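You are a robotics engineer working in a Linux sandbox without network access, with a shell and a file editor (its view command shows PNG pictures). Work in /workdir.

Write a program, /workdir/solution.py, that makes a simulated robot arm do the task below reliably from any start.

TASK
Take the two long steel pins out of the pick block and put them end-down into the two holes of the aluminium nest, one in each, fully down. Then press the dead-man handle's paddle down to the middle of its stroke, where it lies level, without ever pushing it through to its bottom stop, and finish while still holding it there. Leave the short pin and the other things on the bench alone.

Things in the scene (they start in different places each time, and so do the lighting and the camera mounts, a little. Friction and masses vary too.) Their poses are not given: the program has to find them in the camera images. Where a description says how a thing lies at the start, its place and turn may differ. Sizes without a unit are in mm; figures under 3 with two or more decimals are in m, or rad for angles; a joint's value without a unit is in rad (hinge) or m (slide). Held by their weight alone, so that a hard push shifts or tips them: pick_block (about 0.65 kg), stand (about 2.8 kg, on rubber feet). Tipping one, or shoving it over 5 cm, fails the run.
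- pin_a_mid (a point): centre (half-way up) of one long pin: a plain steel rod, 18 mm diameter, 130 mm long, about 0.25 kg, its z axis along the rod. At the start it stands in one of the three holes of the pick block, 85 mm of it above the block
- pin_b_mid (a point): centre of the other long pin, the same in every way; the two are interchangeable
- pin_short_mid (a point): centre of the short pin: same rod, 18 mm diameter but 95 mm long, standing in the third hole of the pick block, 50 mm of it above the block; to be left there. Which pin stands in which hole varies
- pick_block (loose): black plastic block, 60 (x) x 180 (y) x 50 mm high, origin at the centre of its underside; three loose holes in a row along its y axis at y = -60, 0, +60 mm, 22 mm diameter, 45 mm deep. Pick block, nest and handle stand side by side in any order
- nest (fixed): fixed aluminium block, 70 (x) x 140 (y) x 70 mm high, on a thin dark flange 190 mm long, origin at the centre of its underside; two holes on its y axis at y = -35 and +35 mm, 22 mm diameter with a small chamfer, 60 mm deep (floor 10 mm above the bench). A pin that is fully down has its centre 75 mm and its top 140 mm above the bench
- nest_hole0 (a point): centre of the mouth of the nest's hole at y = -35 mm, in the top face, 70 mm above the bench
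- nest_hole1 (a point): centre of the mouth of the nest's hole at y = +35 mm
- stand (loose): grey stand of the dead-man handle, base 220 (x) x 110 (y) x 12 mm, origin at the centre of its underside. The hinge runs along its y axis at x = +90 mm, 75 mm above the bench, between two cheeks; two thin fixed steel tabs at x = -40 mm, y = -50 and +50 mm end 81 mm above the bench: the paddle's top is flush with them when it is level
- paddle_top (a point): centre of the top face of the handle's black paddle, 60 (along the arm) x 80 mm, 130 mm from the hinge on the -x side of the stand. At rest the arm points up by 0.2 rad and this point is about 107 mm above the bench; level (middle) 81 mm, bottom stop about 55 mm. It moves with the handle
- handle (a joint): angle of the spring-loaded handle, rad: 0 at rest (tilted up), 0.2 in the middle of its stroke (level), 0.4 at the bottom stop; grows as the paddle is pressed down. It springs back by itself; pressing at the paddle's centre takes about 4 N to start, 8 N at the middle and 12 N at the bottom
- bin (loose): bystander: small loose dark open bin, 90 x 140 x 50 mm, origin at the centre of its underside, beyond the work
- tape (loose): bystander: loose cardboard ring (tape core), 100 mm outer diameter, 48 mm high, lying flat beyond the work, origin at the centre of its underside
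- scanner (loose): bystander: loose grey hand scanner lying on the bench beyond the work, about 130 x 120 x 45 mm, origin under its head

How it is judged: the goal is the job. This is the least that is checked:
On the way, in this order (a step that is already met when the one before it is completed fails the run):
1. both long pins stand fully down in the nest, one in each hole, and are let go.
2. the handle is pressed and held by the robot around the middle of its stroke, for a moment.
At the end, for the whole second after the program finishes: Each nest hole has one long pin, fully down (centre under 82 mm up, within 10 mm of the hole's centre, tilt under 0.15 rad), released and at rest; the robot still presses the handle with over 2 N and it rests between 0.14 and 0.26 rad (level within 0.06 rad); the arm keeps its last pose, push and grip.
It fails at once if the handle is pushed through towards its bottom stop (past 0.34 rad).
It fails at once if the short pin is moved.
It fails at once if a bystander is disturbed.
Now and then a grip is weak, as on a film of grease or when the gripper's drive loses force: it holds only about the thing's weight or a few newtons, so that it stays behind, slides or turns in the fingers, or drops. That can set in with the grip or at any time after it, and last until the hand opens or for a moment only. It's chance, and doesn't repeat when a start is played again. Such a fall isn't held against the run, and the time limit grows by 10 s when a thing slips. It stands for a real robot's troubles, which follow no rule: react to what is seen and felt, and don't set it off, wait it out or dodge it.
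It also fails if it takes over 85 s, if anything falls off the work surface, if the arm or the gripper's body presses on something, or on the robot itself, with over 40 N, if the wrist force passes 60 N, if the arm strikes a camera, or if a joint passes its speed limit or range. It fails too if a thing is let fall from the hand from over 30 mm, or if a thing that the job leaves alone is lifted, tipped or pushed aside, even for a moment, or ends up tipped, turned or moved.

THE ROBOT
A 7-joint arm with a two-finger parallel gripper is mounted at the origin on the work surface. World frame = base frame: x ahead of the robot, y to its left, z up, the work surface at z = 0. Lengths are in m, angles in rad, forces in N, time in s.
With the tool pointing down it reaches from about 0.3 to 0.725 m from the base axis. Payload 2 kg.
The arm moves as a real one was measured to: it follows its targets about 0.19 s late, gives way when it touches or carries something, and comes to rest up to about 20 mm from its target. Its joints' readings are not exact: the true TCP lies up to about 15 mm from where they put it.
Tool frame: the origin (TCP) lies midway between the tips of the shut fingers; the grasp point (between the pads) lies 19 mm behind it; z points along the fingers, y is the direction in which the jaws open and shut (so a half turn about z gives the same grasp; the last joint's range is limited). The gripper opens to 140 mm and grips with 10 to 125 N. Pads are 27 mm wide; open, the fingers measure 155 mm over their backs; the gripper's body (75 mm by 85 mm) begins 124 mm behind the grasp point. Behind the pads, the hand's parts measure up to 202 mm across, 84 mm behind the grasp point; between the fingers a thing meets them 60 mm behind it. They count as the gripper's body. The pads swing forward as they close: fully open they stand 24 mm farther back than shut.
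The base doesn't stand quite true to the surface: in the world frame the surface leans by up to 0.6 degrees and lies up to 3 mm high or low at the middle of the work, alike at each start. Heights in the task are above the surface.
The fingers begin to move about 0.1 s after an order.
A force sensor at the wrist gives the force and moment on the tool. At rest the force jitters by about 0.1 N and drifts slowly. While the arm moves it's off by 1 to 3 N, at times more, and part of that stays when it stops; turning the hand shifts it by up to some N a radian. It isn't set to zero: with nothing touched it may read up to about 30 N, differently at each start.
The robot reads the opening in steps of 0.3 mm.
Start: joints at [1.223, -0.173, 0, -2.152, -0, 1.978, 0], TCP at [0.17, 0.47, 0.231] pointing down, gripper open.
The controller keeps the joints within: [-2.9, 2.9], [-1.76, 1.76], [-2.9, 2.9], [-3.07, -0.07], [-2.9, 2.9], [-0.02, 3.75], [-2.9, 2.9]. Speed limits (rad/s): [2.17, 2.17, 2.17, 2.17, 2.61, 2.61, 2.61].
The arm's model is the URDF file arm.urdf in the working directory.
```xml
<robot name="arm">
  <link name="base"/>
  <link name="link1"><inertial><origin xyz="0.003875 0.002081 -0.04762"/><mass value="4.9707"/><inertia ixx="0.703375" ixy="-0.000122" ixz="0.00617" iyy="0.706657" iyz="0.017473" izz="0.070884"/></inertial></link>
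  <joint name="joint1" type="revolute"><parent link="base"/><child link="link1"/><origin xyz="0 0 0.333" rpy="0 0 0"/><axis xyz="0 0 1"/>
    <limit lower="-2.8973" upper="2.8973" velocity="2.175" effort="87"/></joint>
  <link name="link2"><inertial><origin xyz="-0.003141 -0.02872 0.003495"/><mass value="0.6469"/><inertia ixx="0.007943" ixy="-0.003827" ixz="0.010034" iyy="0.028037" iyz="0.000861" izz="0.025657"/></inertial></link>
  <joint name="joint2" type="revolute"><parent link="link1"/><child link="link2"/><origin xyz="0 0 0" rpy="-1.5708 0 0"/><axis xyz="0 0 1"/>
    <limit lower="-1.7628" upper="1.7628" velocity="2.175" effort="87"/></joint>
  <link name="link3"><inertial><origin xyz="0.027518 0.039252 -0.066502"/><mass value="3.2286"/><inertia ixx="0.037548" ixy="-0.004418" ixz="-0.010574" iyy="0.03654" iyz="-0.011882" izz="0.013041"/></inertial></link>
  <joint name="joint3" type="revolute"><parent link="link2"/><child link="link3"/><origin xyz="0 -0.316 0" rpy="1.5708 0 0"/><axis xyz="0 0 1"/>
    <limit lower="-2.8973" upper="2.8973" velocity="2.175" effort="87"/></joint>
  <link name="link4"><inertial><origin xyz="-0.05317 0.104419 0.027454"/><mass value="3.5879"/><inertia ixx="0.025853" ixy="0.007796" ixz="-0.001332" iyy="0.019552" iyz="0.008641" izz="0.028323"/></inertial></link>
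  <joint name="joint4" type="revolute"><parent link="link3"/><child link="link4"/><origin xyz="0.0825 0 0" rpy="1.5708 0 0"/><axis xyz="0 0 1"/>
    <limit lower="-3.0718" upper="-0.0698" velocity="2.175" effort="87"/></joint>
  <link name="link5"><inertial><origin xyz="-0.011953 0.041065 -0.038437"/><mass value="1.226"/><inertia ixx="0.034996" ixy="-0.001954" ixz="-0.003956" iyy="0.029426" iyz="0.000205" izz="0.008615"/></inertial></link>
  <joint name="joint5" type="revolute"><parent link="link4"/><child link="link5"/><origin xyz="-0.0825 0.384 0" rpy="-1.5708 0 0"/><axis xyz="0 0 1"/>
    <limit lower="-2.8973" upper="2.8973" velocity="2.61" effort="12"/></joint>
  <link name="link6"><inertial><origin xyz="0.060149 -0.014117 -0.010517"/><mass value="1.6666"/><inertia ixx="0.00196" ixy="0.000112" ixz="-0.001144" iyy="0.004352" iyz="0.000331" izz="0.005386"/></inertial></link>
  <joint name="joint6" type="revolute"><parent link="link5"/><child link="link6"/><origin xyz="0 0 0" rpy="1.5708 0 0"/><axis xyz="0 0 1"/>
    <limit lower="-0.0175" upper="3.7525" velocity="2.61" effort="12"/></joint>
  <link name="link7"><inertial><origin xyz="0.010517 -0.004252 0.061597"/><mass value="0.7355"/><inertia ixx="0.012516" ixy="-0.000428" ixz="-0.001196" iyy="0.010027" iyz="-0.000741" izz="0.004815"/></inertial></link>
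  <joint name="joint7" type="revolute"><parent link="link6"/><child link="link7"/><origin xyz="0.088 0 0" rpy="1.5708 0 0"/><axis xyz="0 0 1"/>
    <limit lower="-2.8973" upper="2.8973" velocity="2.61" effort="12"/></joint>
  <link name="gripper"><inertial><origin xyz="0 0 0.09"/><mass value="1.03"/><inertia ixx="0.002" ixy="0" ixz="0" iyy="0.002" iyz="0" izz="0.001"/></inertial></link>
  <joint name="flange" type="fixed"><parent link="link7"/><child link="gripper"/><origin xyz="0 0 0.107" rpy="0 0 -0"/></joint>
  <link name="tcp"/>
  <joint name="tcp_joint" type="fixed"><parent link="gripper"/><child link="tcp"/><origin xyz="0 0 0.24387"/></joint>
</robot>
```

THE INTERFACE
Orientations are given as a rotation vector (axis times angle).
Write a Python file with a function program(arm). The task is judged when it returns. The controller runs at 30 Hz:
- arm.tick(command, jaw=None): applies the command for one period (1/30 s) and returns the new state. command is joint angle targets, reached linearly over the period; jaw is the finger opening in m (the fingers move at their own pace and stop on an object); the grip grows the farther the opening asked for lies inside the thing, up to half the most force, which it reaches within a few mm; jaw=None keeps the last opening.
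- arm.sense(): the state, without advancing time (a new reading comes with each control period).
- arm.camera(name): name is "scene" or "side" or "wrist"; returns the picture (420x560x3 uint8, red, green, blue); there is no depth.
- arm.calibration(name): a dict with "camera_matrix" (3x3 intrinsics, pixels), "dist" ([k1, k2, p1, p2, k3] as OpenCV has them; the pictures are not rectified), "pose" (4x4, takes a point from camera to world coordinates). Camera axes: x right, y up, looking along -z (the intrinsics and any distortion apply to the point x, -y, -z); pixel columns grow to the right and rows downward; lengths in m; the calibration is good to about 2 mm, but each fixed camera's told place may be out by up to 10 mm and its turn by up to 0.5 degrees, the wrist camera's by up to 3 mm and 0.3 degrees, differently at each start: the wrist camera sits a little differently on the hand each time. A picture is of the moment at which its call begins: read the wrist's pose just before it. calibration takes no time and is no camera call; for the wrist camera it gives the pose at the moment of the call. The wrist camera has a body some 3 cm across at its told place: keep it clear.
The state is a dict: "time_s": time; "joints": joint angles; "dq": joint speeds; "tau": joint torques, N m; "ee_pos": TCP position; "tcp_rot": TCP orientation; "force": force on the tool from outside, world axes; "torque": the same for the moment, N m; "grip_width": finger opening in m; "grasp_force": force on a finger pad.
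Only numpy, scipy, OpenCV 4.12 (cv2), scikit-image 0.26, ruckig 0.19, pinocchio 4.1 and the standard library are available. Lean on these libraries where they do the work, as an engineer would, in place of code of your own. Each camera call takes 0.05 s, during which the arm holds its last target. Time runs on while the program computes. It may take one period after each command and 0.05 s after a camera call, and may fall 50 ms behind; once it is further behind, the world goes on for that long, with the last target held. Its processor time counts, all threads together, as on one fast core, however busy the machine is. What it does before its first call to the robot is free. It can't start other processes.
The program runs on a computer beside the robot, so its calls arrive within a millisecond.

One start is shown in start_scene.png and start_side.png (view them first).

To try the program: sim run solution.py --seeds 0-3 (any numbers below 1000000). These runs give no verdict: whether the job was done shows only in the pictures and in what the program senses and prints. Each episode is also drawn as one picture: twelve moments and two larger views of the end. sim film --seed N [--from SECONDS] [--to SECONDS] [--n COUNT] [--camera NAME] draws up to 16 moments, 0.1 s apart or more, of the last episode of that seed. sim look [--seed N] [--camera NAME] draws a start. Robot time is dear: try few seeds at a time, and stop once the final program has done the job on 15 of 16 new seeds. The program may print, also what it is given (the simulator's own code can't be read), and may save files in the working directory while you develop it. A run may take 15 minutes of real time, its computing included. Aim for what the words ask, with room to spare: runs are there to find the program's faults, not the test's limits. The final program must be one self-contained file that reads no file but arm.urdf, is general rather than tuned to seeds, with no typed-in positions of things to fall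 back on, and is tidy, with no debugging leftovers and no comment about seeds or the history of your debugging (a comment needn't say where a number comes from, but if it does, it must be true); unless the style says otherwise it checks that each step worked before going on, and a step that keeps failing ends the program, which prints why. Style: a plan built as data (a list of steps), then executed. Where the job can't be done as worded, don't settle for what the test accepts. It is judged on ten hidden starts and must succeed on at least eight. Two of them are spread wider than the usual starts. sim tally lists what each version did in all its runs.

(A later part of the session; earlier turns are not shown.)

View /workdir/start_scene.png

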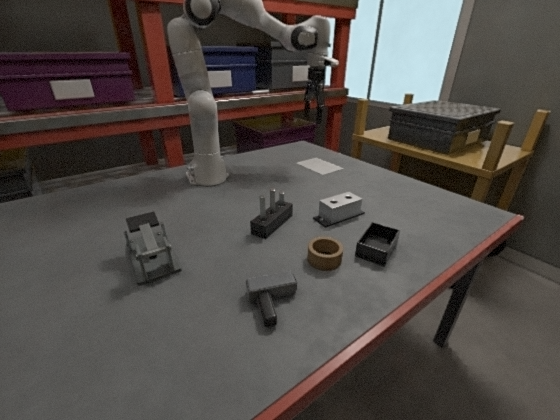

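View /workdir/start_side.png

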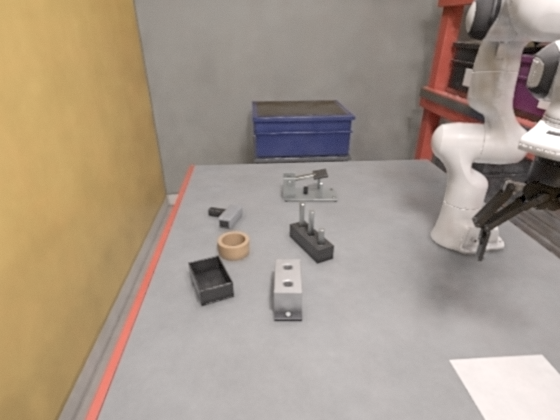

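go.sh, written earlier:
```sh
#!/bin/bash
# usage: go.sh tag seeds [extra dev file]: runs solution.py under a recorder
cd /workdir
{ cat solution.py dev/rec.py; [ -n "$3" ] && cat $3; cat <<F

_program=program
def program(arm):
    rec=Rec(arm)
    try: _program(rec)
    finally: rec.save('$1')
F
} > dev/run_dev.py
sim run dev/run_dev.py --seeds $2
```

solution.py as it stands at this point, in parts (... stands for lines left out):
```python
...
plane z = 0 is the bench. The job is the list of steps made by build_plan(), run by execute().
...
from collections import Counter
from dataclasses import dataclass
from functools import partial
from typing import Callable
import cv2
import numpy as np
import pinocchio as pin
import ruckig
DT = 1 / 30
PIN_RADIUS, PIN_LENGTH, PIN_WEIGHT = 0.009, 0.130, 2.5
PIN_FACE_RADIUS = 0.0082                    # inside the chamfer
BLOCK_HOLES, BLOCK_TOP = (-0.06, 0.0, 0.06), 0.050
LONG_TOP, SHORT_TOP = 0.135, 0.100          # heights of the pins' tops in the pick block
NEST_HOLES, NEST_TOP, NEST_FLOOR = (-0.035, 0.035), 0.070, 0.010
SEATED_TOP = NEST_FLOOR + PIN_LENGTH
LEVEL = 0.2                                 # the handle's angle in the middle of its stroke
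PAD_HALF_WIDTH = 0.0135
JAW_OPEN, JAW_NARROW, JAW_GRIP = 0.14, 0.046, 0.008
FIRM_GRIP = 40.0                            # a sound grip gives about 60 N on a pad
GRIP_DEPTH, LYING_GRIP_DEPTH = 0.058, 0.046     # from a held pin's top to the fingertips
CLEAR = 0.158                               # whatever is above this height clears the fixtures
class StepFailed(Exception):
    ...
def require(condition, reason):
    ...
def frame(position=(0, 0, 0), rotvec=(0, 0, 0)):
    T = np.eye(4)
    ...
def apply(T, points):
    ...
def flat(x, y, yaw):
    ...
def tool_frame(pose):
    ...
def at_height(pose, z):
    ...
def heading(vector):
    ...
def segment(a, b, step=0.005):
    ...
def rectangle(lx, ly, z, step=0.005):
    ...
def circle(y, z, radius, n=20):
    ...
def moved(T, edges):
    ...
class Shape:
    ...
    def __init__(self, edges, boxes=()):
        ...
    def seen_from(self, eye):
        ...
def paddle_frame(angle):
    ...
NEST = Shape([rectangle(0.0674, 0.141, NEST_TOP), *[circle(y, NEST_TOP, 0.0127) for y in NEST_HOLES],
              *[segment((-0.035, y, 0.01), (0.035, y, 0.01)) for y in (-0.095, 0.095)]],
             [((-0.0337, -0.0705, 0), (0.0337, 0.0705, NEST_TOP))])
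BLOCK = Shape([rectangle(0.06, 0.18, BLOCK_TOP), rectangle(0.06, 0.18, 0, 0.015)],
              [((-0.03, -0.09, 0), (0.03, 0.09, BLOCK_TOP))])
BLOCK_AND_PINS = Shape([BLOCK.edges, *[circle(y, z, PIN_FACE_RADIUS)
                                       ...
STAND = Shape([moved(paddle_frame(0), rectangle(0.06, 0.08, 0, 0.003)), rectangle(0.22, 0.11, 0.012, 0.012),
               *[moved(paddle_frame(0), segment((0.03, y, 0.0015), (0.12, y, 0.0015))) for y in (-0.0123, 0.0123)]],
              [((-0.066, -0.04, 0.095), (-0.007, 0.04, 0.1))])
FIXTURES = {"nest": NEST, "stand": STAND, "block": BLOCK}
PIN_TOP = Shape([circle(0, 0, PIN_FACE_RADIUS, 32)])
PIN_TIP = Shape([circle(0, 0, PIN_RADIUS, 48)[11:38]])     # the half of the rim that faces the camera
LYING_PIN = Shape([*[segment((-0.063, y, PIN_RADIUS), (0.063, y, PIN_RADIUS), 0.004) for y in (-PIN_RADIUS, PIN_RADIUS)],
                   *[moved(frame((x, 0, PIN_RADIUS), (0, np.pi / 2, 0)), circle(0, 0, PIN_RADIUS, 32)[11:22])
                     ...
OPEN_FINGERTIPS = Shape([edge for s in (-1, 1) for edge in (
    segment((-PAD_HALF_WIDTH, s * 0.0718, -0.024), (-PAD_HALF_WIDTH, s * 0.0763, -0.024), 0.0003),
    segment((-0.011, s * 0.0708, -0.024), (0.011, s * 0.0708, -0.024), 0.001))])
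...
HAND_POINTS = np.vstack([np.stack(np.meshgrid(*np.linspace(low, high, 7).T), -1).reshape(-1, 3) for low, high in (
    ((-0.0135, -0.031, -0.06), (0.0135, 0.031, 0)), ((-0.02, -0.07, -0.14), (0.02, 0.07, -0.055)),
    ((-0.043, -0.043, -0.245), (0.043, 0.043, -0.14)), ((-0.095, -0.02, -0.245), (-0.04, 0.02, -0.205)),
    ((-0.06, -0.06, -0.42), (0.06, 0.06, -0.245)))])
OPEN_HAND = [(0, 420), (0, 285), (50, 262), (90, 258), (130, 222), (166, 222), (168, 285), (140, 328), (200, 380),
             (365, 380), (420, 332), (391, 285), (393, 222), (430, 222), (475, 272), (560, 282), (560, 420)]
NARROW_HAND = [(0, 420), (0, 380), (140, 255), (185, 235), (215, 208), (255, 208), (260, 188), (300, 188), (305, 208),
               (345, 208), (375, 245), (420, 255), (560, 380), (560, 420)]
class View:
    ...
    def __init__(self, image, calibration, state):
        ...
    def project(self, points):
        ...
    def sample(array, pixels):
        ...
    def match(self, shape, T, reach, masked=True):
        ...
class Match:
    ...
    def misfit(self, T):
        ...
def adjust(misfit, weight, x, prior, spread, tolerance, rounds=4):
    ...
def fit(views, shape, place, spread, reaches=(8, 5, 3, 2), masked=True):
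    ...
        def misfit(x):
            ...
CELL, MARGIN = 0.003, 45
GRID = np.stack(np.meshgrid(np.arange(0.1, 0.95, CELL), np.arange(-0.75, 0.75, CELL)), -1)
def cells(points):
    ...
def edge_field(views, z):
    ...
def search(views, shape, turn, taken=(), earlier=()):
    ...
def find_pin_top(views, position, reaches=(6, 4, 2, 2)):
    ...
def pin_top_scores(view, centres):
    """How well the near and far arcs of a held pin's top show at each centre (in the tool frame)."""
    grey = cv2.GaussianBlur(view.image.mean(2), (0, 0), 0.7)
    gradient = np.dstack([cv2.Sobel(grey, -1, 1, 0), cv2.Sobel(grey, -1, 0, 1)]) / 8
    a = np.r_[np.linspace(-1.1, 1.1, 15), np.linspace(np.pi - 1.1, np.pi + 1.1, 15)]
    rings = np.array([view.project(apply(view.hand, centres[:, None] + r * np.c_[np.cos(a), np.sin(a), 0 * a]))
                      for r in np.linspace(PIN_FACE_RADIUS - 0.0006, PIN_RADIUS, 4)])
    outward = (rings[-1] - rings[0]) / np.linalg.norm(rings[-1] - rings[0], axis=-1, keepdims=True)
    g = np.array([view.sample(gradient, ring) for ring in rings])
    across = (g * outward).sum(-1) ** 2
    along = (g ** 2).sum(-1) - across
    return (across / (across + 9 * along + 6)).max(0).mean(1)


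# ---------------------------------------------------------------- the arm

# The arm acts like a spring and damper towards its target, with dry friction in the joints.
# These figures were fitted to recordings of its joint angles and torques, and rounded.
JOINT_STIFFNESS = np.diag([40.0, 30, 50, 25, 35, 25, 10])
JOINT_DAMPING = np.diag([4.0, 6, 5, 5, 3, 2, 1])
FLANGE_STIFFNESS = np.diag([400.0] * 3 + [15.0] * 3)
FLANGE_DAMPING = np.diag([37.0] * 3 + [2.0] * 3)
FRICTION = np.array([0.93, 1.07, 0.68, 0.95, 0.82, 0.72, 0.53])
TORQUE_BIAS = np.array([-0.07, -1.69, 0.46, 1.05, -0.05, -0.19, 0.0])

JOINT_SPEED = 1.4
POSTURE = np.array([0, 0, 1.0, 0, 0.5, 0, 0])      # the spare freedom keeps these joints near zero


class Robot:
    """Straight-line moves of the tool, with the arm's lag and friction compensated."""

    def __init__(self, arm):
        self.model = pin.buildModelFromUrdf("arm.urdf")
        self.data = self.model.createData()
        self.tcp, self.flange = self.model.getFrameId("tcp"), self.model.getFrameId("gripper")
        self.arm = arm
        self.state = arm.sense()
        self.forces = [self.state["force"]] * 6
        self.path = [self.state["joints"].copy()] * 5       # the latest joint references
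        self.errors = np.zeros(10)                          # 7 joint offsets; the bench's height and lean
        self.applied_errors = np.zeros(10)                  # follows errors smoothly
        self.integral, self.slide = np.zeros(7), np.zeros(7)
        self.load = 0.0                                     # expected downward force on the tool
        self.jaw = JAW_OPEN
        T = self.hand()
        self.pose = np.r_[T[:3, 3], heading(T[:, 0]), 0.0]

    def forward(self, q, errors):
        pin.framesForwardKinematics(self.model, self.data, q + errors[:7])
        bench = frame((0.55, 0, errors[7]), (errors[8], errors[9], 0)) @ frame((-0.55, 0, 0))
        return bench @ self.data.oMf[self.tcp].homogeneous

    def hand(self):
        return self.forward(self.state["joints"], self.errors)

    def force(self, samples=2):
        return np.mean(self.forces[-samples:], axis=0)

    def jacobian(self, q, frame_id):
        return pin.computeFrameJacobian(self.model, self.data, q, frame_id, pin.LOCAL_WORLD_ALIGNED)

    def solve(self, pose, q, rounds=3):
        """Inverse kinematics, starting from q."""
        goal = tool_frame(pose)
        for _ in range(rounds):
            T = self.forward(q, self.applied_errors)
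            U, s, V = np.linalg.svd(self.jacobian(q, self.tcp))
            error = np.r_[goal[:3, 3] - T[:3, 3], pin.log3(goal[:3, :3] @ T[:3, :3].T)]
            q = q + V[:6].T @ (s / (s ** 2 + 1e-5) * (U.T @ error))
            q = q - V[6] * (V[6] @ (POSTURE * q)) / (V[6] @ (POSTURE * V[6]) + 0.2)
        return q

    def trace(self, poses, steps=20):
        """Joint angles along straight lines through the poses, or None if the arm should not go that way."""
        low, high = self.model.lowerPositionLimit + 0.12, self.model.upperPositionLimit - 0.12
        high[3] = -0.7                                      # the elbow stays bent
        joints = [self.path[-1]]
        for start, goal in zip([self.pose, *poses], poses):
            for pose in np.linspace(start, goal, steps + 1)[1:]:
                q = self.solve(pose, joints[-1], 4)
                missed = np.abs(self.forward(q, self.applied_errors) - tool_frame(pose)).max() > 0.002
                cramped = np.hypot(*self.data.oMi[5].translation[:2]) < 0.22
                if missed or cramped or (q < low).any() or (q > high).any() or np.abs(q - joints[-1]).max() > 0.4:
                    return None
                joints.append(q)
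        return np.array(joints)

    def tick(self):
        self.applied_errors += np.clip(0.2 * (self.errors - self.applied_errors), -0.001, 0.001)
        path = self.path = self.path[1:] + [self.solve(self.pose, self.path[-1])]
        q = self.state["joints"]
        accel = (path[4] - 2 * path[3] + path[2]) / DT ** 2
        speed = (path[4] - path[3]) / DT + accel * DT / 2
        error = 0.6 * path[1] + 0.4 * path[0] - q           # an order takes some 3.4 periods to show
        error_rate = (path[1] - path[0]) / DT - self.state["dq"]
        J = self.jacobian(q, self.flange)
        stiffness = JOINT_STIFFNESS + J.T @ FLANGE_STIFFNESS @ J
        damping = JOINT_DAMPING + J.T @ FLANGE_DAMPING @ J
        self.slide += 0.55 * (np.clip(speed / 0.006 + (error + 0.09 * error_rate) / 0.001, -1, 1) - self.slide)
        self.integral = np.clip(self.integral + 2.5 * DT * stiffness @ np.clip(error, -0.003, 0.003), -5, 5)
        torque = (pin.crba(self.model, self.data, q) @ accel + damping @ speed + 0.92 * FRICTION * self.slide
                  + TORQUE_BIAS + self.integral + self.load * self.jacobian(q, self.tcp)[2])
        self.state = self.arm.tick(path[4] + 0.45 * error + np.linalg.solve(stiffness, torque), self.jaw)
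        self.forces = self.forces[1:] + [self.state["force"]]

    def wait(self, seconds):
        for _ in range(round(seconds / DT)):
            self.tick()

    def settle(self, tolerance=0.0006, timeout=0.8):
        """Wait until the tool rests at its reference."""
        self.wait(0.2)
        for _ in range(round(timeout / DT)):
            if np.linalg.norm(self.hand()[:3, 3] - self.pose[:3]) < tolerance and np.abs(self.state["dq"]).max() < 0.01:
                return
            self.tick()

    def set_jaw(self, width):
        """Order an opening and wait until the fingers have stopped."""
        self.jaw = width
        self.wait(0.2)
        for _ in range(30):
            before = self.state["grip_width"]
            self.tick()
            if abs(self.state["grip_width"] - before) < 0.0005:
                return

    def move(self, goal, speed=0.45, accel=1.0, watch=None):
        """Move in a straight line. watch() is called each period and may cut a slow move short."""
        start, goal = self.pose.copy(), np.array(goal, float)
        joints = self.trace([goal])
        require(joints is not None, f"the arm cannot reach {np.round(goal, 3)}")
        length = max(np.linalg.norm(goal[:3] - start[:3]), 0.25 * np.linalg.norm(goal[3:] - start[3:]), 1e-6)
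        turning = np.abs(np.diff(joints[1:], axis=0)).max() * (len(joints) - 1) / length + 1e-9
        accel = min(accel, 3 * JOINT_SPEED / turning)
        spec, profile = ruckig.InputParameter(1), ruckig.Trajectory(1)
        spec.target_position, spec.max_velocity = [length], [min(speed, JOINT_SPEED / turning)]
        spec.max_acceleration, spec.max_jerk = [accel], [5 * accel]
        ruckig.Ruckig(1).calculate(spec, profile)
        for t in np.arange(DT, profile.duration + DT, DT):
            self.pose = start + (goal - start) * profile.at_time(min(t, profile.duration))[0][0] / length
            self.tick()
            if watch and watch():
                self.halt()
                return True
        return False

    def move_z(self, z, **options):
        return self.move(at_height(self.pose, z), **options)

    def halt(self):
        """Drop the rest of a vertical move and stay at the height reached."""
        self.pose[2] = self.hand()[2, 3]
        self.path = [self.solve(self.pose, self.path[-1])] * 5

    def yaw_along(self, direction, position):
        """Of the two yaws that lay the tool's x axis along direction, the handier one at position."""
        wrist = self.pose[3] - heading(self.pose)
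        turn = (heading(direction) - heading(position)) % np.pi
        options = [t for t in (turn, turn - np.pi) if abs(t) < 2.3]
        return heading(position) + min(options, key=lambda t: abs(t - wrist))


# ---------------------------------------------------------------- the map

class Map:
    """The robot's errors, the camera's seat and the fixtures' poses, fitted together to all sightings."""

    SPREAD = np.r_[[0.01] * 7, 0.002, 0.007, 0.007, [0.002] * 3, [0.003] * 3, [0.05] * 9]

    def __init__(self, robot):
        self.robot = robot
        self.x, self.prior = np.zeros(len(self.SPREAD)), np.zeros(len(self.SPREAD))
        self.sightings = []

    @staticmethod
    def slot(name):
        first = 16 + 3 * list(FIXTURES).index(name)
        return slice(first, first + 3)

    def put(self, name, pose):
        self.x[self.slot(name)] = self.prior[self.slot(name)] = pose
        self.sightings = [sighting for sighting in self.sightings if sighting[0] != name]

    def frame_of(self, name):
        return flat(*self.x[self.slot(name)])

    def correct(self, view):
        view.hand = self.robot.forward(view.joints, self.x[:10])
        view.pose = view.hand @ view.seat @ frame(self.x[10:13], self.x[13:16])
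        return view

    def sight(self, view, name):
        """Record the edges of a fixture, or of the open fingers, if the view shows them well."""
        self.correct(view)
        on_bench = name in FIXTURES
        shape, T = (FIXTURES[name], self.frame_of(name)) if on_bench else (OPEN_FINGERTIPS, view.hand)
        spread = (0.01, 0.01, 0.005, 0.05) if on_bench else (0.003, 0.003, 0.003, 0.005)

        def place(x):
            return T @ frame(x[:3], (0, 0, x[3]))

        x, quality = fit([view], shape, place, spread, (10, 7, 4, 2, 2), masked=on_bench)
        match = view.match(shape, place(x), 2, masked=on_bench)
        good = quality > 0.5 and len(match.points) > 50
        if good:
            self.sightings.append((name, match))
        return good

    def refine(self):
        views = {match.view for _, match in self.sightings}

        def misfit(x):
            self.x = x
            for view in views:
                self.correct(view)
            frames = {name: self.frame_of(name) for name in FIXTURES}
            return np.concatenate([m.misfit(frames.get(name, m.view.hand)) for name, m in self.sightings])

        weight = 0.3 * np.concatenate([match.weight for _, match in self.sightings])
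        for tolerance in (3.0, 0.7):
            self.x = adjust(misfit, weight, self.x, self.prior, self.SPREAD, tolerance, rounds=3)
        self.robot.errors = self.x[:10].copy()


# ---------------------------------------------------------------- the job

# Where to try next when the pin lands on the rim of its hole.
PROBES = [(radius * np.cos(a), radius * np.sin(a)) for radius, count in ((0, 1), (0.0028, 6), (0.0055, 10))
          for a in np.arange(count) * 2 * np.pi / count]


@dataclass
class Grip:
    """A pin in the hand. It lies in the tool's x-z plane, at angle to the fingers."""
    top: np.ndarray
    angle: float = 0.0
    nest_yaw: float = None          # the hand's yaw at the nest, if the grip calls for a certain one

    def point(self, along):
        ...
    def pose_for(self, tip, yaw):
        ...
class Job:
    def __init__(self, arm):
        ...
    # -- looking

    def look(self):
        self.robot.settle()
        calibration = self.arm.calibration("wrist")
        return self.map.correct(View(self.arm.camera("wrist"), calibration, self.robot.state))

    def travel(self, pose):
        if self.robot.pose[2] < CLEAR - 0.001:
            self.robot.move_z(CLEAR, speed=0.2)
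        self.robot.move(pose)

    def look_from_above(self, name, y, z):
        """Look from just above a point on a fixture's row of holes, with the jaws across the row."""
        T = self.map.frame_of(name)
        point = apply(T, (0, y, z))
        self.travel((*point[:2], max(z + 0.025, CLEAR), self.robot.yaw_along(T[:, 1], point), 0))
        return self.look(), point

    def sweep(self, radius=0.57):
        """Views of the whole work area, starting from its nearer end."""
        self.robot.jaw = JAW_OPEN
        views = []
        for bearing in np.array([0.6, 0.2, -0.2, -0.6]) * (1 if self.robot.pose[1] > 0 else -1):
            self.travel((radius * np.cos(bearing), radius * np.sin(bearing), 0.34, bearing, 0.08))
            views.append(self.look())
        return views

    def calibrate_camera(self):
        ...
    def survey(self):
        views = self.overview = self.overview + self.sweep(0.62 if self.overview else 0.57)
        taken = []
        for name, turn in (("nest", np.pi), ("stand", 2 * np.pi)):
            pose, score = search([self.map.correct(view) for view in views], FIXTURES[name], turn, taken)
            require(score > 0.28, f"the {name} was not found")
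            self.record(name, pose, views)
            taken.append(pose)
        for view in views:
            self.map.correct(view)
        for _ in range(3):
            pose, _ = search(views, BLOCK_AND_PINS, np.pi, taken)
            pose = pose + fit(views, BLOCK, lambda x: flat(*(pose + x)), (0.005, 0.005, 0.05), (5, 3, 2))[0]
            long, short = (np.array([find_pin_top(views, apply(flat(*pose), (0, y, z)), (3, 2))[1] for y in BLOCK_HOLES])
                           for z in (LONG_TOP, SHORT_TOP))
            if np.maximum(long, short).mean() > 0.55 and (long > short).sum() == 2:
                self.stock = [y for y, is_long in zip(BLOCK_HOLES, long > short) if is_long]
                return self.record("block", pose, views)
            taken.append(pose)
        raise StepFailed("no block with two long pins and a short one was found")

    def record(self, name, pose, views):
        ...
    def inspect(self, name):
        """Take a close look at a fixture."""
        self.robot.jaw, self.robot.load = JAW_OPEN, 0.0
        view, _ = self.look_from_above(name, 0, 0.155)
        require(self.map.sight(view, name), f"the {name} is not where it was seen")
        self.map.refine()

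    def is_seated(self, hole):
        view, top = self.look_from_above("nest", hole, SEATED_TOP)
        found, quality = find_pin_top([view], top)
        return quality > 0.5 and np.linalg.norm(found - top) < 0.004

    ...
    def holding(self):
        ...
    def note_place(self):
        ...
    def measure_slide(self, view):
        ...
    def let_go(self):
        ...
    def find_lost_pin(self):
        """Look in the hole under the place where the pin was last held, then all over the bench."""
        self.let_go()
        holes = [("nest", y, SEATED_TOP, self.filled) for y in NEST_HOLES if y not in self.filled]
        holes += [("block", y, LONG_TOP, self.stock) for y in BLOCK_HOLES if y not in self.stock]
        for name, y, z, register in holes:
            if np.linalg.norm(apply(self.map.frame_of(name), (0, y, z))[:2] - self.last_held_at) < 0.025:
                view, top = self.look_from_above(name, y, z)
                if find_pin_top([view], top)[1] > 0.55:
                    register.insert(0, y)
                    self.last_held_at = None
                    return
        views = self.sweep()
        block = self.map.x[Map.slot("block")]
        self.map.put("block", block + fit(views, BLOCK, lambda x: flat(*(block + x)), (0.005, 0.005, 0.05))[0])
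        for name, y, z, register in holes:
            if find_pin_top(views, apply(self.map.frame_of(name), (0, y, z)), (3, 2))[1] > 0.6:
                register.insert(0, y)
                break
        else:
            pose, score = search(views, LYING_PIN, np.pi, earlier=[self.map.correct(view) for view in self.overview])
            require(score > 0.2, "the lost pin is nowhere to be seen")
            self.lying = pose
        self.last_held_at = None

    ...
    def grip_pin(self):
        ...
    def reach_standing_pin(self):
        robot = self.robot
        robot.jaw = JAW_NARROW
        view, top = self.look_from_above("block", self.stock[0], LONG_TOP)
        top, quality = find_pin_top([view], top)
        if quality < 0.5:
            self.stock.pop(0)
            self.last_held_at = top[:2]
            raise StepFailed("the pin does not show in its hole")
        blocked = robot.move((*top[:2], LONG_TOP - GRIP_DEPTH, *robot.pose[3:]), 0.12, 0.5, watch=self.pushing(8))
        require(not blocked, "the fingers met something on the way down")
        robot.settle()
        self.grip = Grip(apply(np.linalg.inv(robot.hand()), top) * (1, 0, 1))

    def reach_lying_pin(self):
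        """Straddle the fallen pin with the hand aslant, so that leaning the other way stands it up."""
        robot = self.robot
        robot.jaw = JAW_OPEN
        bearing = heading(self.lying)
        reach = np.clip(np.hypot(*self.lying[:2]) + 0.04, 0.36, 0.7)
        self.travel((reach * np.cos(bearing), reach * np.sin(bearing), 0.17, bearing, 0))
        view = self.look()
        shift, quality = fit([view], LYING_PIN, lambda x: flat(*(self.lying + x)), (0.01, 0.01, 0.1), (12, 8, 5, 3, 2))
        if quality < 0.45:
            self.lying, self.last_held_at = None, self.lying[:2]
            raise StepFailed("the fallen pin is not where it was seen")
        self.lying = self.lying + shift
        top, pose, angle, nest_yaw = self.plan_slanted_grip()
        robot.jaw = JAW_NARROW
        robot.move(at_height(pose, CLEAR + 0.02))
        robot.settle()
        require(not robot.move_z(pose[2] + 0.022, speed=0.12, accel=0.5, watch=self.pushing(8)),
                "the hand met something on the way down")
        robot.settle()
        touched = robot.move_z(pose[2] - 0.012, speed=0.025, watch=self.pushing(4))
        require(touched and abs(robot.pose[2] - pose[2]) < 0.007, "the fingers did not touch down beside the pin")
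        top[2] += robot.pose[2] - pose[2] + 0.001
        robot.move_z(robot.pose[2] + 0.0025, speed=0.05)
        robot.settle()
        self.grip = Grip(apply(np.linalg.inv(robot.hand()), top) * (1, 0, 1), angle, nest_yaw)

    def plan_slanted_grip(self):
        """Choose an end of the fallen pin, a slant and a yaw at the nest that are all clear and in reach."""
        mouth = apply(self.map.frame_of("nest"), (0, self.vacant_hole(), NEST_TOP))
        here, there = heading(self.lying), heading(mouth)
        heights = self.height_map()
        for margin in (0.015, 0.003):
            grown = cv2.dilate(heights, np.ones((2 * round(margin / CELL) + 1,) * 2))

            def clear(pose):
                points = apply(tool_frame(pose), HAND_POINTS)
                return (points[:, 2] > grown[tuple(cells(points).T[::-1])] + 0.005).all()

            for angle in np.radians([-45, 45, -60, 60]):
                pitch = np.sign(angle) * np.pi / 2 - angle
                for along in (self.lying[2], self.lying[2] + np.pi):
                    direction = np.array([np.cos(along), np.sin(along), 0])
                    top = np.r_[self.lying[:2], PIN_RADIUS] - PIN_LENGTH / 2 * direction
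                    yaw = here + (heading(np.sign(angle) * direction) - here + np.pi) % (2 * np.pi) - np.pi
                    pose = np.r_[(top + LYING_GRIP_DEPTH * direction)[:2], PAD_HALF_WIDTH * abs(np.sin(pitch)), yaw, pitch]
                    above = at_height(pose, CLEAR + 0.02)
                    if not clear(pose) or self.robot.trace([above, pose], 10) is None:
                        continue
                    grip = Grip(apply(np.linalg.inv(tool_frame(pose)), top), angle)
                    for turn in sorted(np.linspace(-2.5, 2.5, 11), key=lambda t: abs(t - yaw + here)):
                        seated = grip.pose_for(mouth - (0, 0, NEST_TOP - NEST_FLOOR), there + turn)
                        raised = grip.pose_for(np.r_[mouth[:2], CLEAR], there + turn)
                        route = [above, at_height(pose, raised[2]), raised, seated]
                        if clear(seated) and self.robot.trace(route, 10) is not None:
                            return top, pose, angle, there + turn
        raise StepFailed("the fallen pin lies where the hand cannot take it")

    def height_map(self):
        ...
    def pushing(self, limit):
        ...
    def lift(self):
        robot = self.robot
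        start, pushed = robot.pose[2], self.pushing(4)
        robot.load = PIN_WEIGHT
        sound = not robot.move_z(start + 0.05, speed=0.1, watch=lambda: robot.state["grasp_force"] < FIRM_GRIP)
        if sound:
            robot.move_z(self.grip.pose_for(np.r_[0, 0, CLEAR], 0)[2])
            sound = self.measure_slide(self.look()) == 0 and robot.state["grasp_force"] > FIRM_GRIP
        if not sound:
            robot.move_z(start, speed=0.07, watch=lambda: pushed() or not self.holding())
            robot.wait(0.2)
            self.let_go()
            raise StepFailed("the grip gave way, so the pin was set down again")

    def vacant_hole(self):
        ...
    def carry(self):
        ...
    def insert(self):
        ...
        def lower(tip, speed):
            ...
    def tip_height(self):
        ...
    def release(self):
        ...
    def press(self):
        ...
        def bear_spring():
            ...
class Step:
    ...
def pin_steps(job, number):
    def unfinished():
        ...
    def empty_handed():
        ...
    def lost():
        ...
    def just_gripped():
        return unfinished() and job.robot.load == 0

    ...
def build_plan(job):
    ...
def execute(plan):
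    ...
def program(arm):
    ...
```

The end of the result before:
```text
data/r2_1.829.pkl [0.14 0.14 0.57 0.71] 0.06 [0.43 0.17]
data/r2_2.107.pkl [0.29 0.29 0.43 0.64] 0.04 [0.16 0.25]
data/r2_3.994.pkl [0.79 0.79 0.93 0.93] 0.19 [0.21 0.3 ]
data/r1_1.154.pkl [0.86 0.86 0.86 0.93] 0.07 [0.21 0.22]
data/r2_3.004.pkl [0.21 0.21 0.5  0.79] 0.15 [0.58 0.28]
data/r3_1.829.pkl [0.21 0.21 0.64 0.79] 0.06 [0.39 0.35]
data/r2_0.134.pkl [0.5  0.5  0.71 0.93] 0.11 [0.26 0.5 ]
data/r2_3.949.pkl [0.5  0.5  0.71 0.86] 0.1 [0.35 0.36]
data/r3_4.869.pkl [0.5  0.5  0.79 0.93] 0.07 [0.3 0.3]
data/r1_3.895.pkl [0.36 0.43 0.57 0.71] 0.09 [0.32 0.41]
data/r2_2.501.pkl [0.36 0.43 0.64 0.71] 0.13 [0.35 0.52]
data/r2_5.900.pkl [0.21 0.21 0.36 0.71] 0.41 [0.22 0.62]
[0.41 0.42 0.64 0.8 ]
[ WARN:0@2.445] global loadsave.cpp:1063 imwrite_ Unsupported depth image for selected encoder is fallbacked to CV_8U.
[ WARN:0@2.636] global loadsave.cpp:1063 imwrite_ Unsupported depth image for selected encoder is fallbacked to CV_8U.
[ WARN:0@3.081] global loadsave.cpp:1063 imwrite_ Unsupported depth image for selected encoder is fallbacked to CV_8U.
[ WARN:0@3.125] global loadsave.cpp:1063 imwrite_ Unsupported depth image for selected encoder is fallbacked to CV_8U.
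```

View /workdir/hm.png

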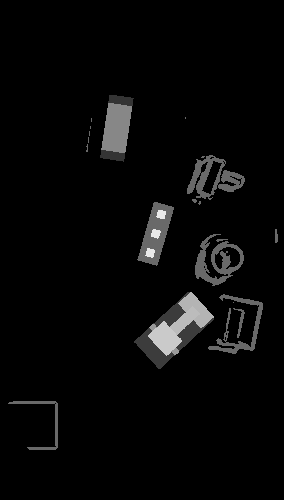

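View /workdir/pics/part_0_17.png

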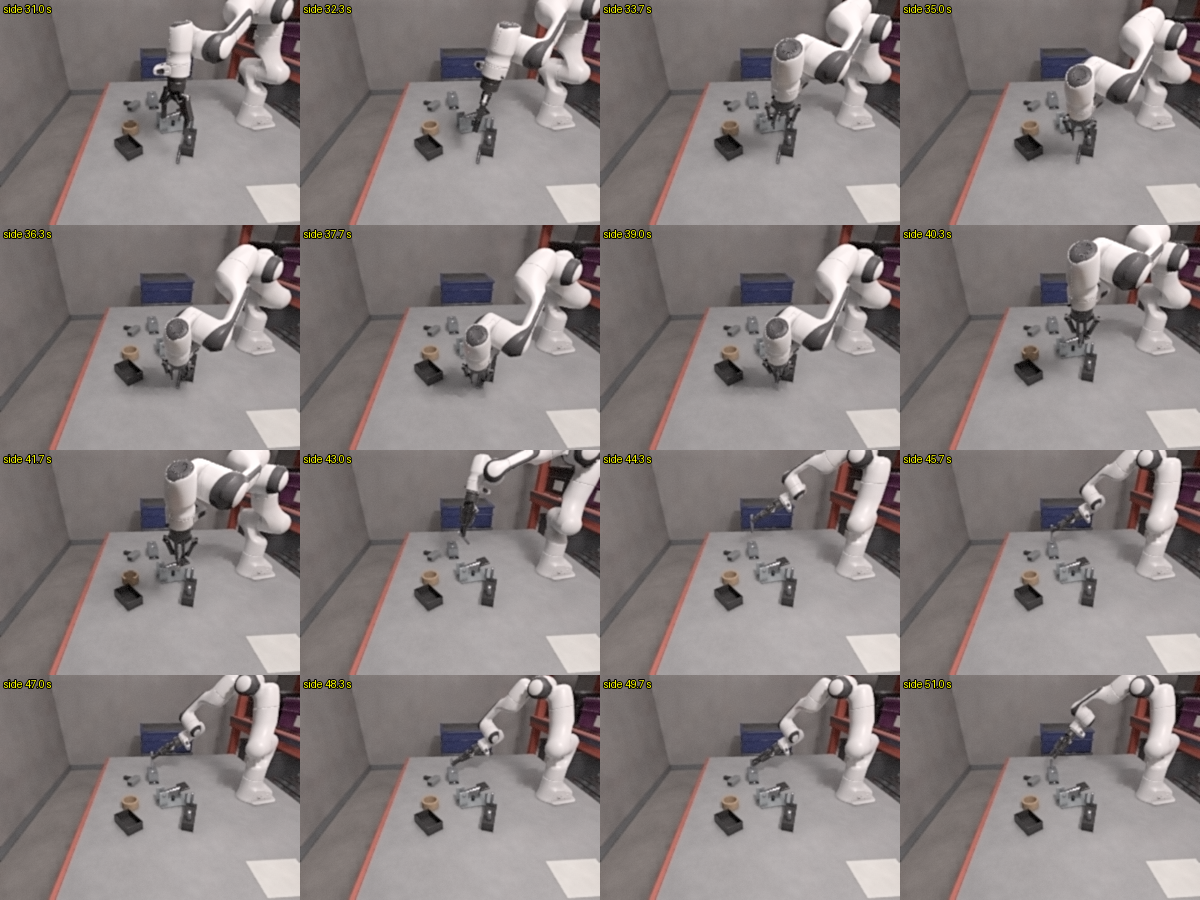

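```bash
cd /workdir; python - <<'E'
s=open('solution.py').read()
def rep(a,b):
    global s
    assert s.count(a)==1,(s.count(a),a);s=s.replace(a,b)
rep("[-45, 45, -60, 60]","[-45, 45, -60, 60, -30, 30, -75, 75]")
rep("translation[:2]) < 0.22","translation[:2]) < 0.21")
rep('''    def travel(self, pose):
        if self.robot.pose[2] < CLEAR - 0.001:
            self.robot.move_z(CLEAR, speed=0.2)
        self.robot.move(pose)

    def look_from_above(self, name, y, z):''','''    def travel(self, pose, jaw):
        """Take the empty hand up clear of everything, then to pose."""
        robot = self.robot
        if robot.pose[2] < CLEAR - 0.001:
            robot.move_z(CLEAR, speed=0.2)
        robot.jaw = jaw
        robot.move(pose)

    def look_from_above(self, name, y, z, jaw=JAW_NARROW):''')
rep("self.travel((*point[:2], max(z + 0.025, CLEAR), self.robot.yaw_along(T[:, 1], point), 0))","self.travel((*point[:2], z + 0.025, self.robot.yaw_along(T[:, 1], point), 0), jaw)")
rep('''    def sweep(self, radius=0.57):
        """Views of the whole work area, starting from its nearer end."""
        self.robot.jaw = JAW_OPEN
''','''    def sweep(self, radius=0.56):
        """Views of the whole work area, starting from its nearer end."""
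''')
rep("0.34, bearing, 0.08))","0.38, bearing, 0.04), JAW_OPEN)")
rep("self.sweep(0.62 if self.overview else 0.57)","(self.sweep(0.62) if self.overview else self.sweep())")
rep('''        self.robot.jaw, self.robot.load = JAW_OPEN, 0.0
        view, _ = self.look_from_above(name, 0, 0.155)''','''        self.robot.load = 0.0
        view, _ = self.look_from_above(name, 0, CLEAR, JAW_OPEN)''')
rep("(3, 2))[1] > 0.6:","(3, 2))[1] > 0.7:")
rep('''        robot.jaw = JAW_NARROW
        view, top =''','''        view, top =''')
rep('''        robot.jaw = JAW_OPEN
        bearing = heading(self.lying)''','''        bearing = heading(self.lying)''')
rep("0.17, bearing, 0))","0.17, bearing, 0), JAW_OPEN)")
rep('''        robot.jaw = JAW_NARROW
        robot.move(at_height(pose, CLEAR + 0.02))
''','''        self.travel(at_height(pose, CLEAR + 0.02), JAW_NARROW)
''')
rep('''calls for a certain one
''','''calls for a certain one
    lifted: bool = False
''')
rep('''            raise StepFailed("the grip gave way, so the pin was set down again")
''','''            raise StepFailed("the grip gave way, so the pin was set down again")
        self.grip.lifted = True
''')
rep("return unfinished() and job.robot.load == 0","return unfinished() and not job.grip.lifted")
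open('solution.py','w').write(s)
E
cat >> dev/verbose.py <<'E'
_exe=execute
def execute(plan):
    _exe(plan);job=plan[0].action.__self__;rec=job.arm;c=rec.log[-1][0];f0=rec.shots[-1][1]['force']
    for i in range(30):st=rec.tick(c)
    print(' after 1 s: z %.1f'%(job.robot.forward(st['joints'],job.robot.errors)[2,3]*1e3),st['force']-f0)
E
cat > dev/fault.py <<'E'
# fault injection for testing only: pin 1 is aimed 4 mm off, pin 2 slides during lift or carry
_insert=Job.insert;_carry=Job.carry;_lift=Job.lift;_done=set()
def insert(self):
    global PROBES
    P=PROBES;a=float(self.arm.key)*1000
    if not self.filled:PROBES=[(x+.004*np.cos(a),y+.004*np.sin(a)) for x,y in P]
    try:_insert(self)
    finally:PROBES=P
def loosen(f,k,tag):
    def g(self):
        r=self.robot;t=r.tick;n=[0]
        def tick():
            n[0]+=1
            if self.filled and tag not in _done:
                if n[0]==k:r.jaw=.019
                if n[0]==k+3:r.jaw=JAW_GRIP;_done.add(tag)
            t()
        r.tick=tick
        try:f(self)
        finally:r.tick=t
    return g
Job.insert=insert;Job.lift=loosen(_lift,12,'l');Job.carry=loosen(_carry,10,'c')
E
cat dev/verbose.py dev/fault.py > dev/vf.py; dev/go.sh f1 18-19 dev/vf.py; dev/go.sh d2 20-22 dev/vd.py
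```

```text
seed 18: ran (72.07 s, 1.38 s of it while the program computed)
  peaks (forces smoothed over 0.04 s; joint_speed as a share of its limit): {'wrist_N': 18.0, 'joint_speed': 0.54}
  printed:
          search [ 0.49 -0.35  0.08] 0.65
          search [ 0.48 -0.1   5.84] 0.5
          search [0.56 0.33 2.64] 0.38
          top 4 [ 0.12 -0.92  0.05] 0.82
          top 4 [ 0.48 -0.91  0.06] 0.8
          top 4 [-0.23 -0.84  0.  ] 1.0
     t=6.9 survey (array([ 0.48, -0.33,  0.06,  0.48, -0.1 ,  5.85,  0.56,  0.33,  2.65]), [0.0, 0.06])
          top 1 [ 0.22 -0.33  0.03] 0.75
          slide -57 0.83
          slide -58 0.72
          slide -59 0.71
          nest 1 [0.31 0.28 0.36] 0.89
          tip 1 [ 0.36 -0.11] 0.95
          slide -58 0.7
          slide -58 0.7
          slide -58 0.7
          slide -59 0.71
          slide -60 0.7
     t=38.5 insert tip 11.0
          top 1 [2.24 0.43 0.01] 0.79
          top 1 [ 0.03 -0.1   0.03] 0.88
    'lift pin 2' failed: the grip gave way, so the pin was set down again. Trying again.
          top 1 [-0.23 -1.41  0.02] 0.88
     t=49.3 find_lost_pin ([0.06], [-0.035], None)
          top 1 [-0.26 -1.4   0.02] 0.84
          slide -57 0.75
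    'carry pin 2' failed: the pin has left the fingers. Trying again.
          top 4 [ 1.09 -0.66 -0.02] 0.78
     t=63.1 find_lost_pin ([], [0.035, -0.035], None)
     t=69.8 press (np.float64(81.72954840579986), array([-2.4 ,  0.95,  8.19]))
    Done: both pins are seated and the paddle is held level.
     after 1 s: z 81.7 [-2.62  0.93  8.02]
    saved data/f1_4.211.pkl
seed 19: ran (60.43 s, 2.04 s of it while the program computed)
  peaks (forces smoothed over 0.04 s; joint_speed as a share of its limit): {'wrist_N': 19.5, 'joint_speed': 0.54}
  printed:
          search [ 0.54 -0.35  0.  ] 0.68
          search [0.51 0.22 5.76] 0.4
          search [ 0.56 -0.    2.8 ] 0.37
          top 4 [-0.04 -0.76  0.15] 0.99
          top 4 [ 0.07 -0.24  0.15] 0.99
          top 4 [-0.17 -0.37  0.3 ] 0.98
     t=7.0 survey (array([ 0.54, -0.34,  0.02,  0.52,  0.22,  5.76,  0.56, -0.  ,  2.8 ]), [-0.06, 0.06])
          top 1 [ 0.33 -0.69  0.  ] 0.97
          slide -59 0.9
          slide -60 0.94
          slide -60 0.95
          nest 1 [ 0.08  0.06 -0.46] 0.87
          tip 1 [0.16 0.35] 0.96
          slide -60 0.95
     t=27.7 insert tip 10.2
          top 1 [ 0.83  0.52 -0.01] 0.91
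          top 1 [ 0.39 -0.7  -0.02] 0.91
    'lift pin 2' failed: the grip gave way, so the pin was set down again. Trying again.
          top 1 [-0.28 -1.39 -0.01] 0.84
     t=37.2 find_lost_pin ([0.06], [-0.035], None)
          top 1 [-0.35 -1.39 -0.01] 0.91
          slide -60 0.92
    'carry pin 2' failed: the pin has left the fingers. Trying again.
          search [ 0.68 -0.41  2.64] 0.59
     t=51.8 find_lost_pin ([], [-0.035], array([ 0.68, -0.41,  2.64]))
          lying 1 [ -2.47  -0.1  -29.11] 0.85
     t=55.3 plan_slanted_grip FAILED
    'grip pin 2' failed: the fallen pin lies where the hand cannot take it. Trying again.
          lying 1 [ 0.43 -0.51  0.31] 0.87
     t=56.6 plan_slanted_grip FAILED
    'grip pin 2' failed: the fallen pin lies where the hand cannot take it. Trying again.
          lying 1 [-0.17  0.12  0.23] 0.83
     t=57.1 plan_slanted_grip FAILED
    'grip pin 2' failed: the fallen pin lies where the hand cannot take it. Trying again.
          lying 1 [ 0.04  0.01 -0.06] 0.84
     t=57.6 plan_slanted_grip FAILED
    'grip pin 2' failed: the fallen pin lies where the hand cannot take it. Trying again.
          lying 1 [-0.09  0.06 -0.71] 0.83
     t=58.0 plan_slanted_grip FAILED
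    Giving up: 'grip pin 2' failed 5 times, lastly because the fallen pin lies where the hand cannot take it.
     after 1 s: z 169.9 [-0.14 -0.27 -0.21]
    saved data/f1_3.163.pkl
seed 18 drawn, picture: /workdir/pics/film_28_18.png
seed 19 drawn, picture: /workdir/pics/film_28_19.png
2 run
seed 20: ran (33.33 s, 1.48 s of it while the program computed)
  peaks (forces smoothed over 0.04 s; joint_speed as a share of its limit): {'wrist_N': 5.34, 'joint_speed': 0.54}
  printed:
          search [ 0.44 -0.17  0.32] 0.63
          search [0.6  0.06 0.08] 0.46
          search [0.49 0.3  0.24] 0.45
          top 4 [-0.13 -1.26  0.06] 0.98
          top 4 [ 0.07 -1.23  0.03] 0.98
          top 4 [-0.08 -0.76  0.15] 0.89
     t=7.0 survey (array([ 0.43, -0.16,  0.33,  0.61,  0.06,  0.09,  0.49,  0.3 ,  0.23]), [0.0, 0.06])
          top 1 [0.08 0.55 0.01] 1.0
          slide -56 0.67
    'carry pin 1' failed: the pin has left the fingers. Trying again.
          search [0.47 0.03 1.52] 0.53
     t=28.3 find_lost_pin ([0.06], [], array([0.47, 0.03, 1.52]))
          lying 1 [  1.24  -0.16 -17.55] 0.81
     t=30.4 plan_slanted_grip FAILED
    'grip pin 1' failed: the fallen pin lies where the hand cannot take it. Trying again.
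          lying 1 [-0.04 -0.32  2.04] 0.79
     t=30.9 plan_slanted_grip FAILED
    'grip pin 1' failed: the fallen pin lies where the hand cannot take it. Trying again.
          lying 1 [ 0.03 -0.01 -2.58] 0.77
     t=31.3 plan_slanted_grip FAILED
    'grip pin 1' failed: the fallen pin lies where the hand cannot take it. Trying again.
          lying 1 [-0.    0.    0.49] 0.77
     t=31.6 plan_slanted_grip FAILED
    'grip pin 1' failed: the fallen pin lies where the hand cannot take it. Trying again.
          lying 1 [ 0.05 -0.01 -2.31] 0.76
     t=31.9 plan_slanted_grip FAILED
    Giving up: 'grip pin 1' failed 5 times, lastly because the fallen pin lies where the hand cannot take it.
    saved data/d2_8.409.pkl
seed 21: ran (40.77 s, 1.4 s of it while the program computed)
  peaks (forces smoothed over 0.04 s; joint_speed as a share of its limit): {'wrist_N': 9.01, 'joint_speed': 0.52}
  printed:
          search [0.58 0.15 2.88] 0.63
          search [0.55 0.   6.16] 0.44
          search [ 0.53 -0.18  2.8 ] 0.33
          top 4 [0.72 0.83 0.07] 0.98
          top 4 [ 0.71  0.86 -0.  ] 1.0
          top 4 [0.52 0.61 0.09] 1.0
     t=6.9 survey (array([ 0.57,  0.16,  2.86,  0.55,  0.  ,  6.16,  0.52, -0.18,  2.77]), [-0.06, 0.06])
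          top 1 [ 0.99  0.11 -0.02] 1.0
    'lift pin 1' failed: the grip gave way, so the pin was set down again. Trying again.
          top 1 [ 2.81 -0.58 -0.02] 0.97
     t=19.2 find_lost_pin ([-0.06, 0.06], [], None)
          top 1 [ 2.86 -0.64 -0.01] 0.94
          slide -60 0.73
    'carry pin 1' failed: the pin has left the fingers. Trying again.
          search [0.64 0.18 1.76] 0.42
     t=35.0 find_lost_pin ([0.06], [], array([0.64, 0.18, 1.76]))
          lying 1 [ 0.13  0.56 50.43] 0.59
     t=37.7 plan_slanted_grip FAILED
    'grip pin 1' failed: the fallen pin lies where the hand cannot take it. Trying again.
          lying 1 [ 0.4  -0.16  2.29] 0.51
     t=38.4 plan_slanted_grip FAILED
    'grip pin 1' failed: the fallen pin lies where the hand cannot take it. Trying again.
          lying 1 [-0.38 -0.03 -1.71] 0.6
     t=38.8 plan_slanted_grip FAILED
    'grip pin 1' failed: the fallen pin lies where the hand cannot take it. Trying again.
          lying 1 [ 0.04  0.   -0.68] 0.6
     t=39.1 plan_slanted_grip FAILED
    'grip pin 1' failed: the fallen pin lies where the hand cannot take it. Trying again.
          lying 1 [ 0.01  0.01 -0.66] 0.6
     t=39.4 plan_slanted_grip FAILED
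    Giving up: 'grip pin 1' failed 5 times, lastly because the fallen pin lies where the hand cannot take it.
    saved data/d2_4.793.pkl
seed 22: stopped at 95.01 s: out of time (95.01 s, 1.61 s of it while the program computed)
  peaks (forces smoothed over 0.04 s; joint_speed as a share of its limit): {'wrist_N': 14.39, 'joint_speed': 0.58}
  printed:
          search [0.46 0.29 0.24] 0.59
          search [0.54 0.05 6.  ] 0.49
          search [ 0.6  -0.24  0.24] 0.41
          top 4 [0.31 1.19 0.04] 0.92
          top 4 [0.56 0.24 0.18] 0.9
          top 4 [-0.29  1.19  0.  ] 1.0
     t=6.9 survey (array([ 0.44,  0.29,  0.23,  0.54,  0.05,  5.99,  0.6 , -0.24,  0.22]), [0.0, 0.06])
          top 1 [1.44 0.7  0.03] 0.91
          slide -59 0.71
    'carry pin 1' failed: the pin has left the fingers. Trying again.
          search [ 0.5  -0.03  1.76] 0.59
     t=29.1 find_lost_pin ([0.06], [], array([ 0.5 , -0.03,  1.76]))
          lying 1 [ -0.17   4.78 -21.86] 0.57
     t=31.2 plan_slanted_grip (array([ 0.51, -0.09,  0.01]), array([ 0.5 , -0.05,  0.  , -1.4 , -0.26]), np.float64(-1.3089969389957472), np.float64(-0.9845348861488707))
    'lift pin 1' failed: the grip gave way, so the pin was set down again. Trying again.
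          search [ 0.49 -0.03  1.68] 0.59
     t=46.4 find_lost_pin ([0.06], [], array([ 0.49, -0.03,  1.68]))
          lying 1 [-2.56  2.68 96.01] 0.51
     t=48.6 plan_slanted_grip (array([ 0.5 , -0.09,  0.01]), array([ 0.49, -0.05,  0.  , -1.37, -0.26]), np.float64(-1.3089969389957472), np.float64(-0.9845348861488707))
          nest 1 [ 4.12 -3.84  0.79] 0.5
    saved data/d2_3.282.pkl
seed 20 drawn, picture: /workdir/pics/film_31_20.png
seed 21 drawn, picture: /workdir/pics/film_31_21.png
seed 22 drawn, picture: /workdir/pics/film_31_22.png
3 run
```

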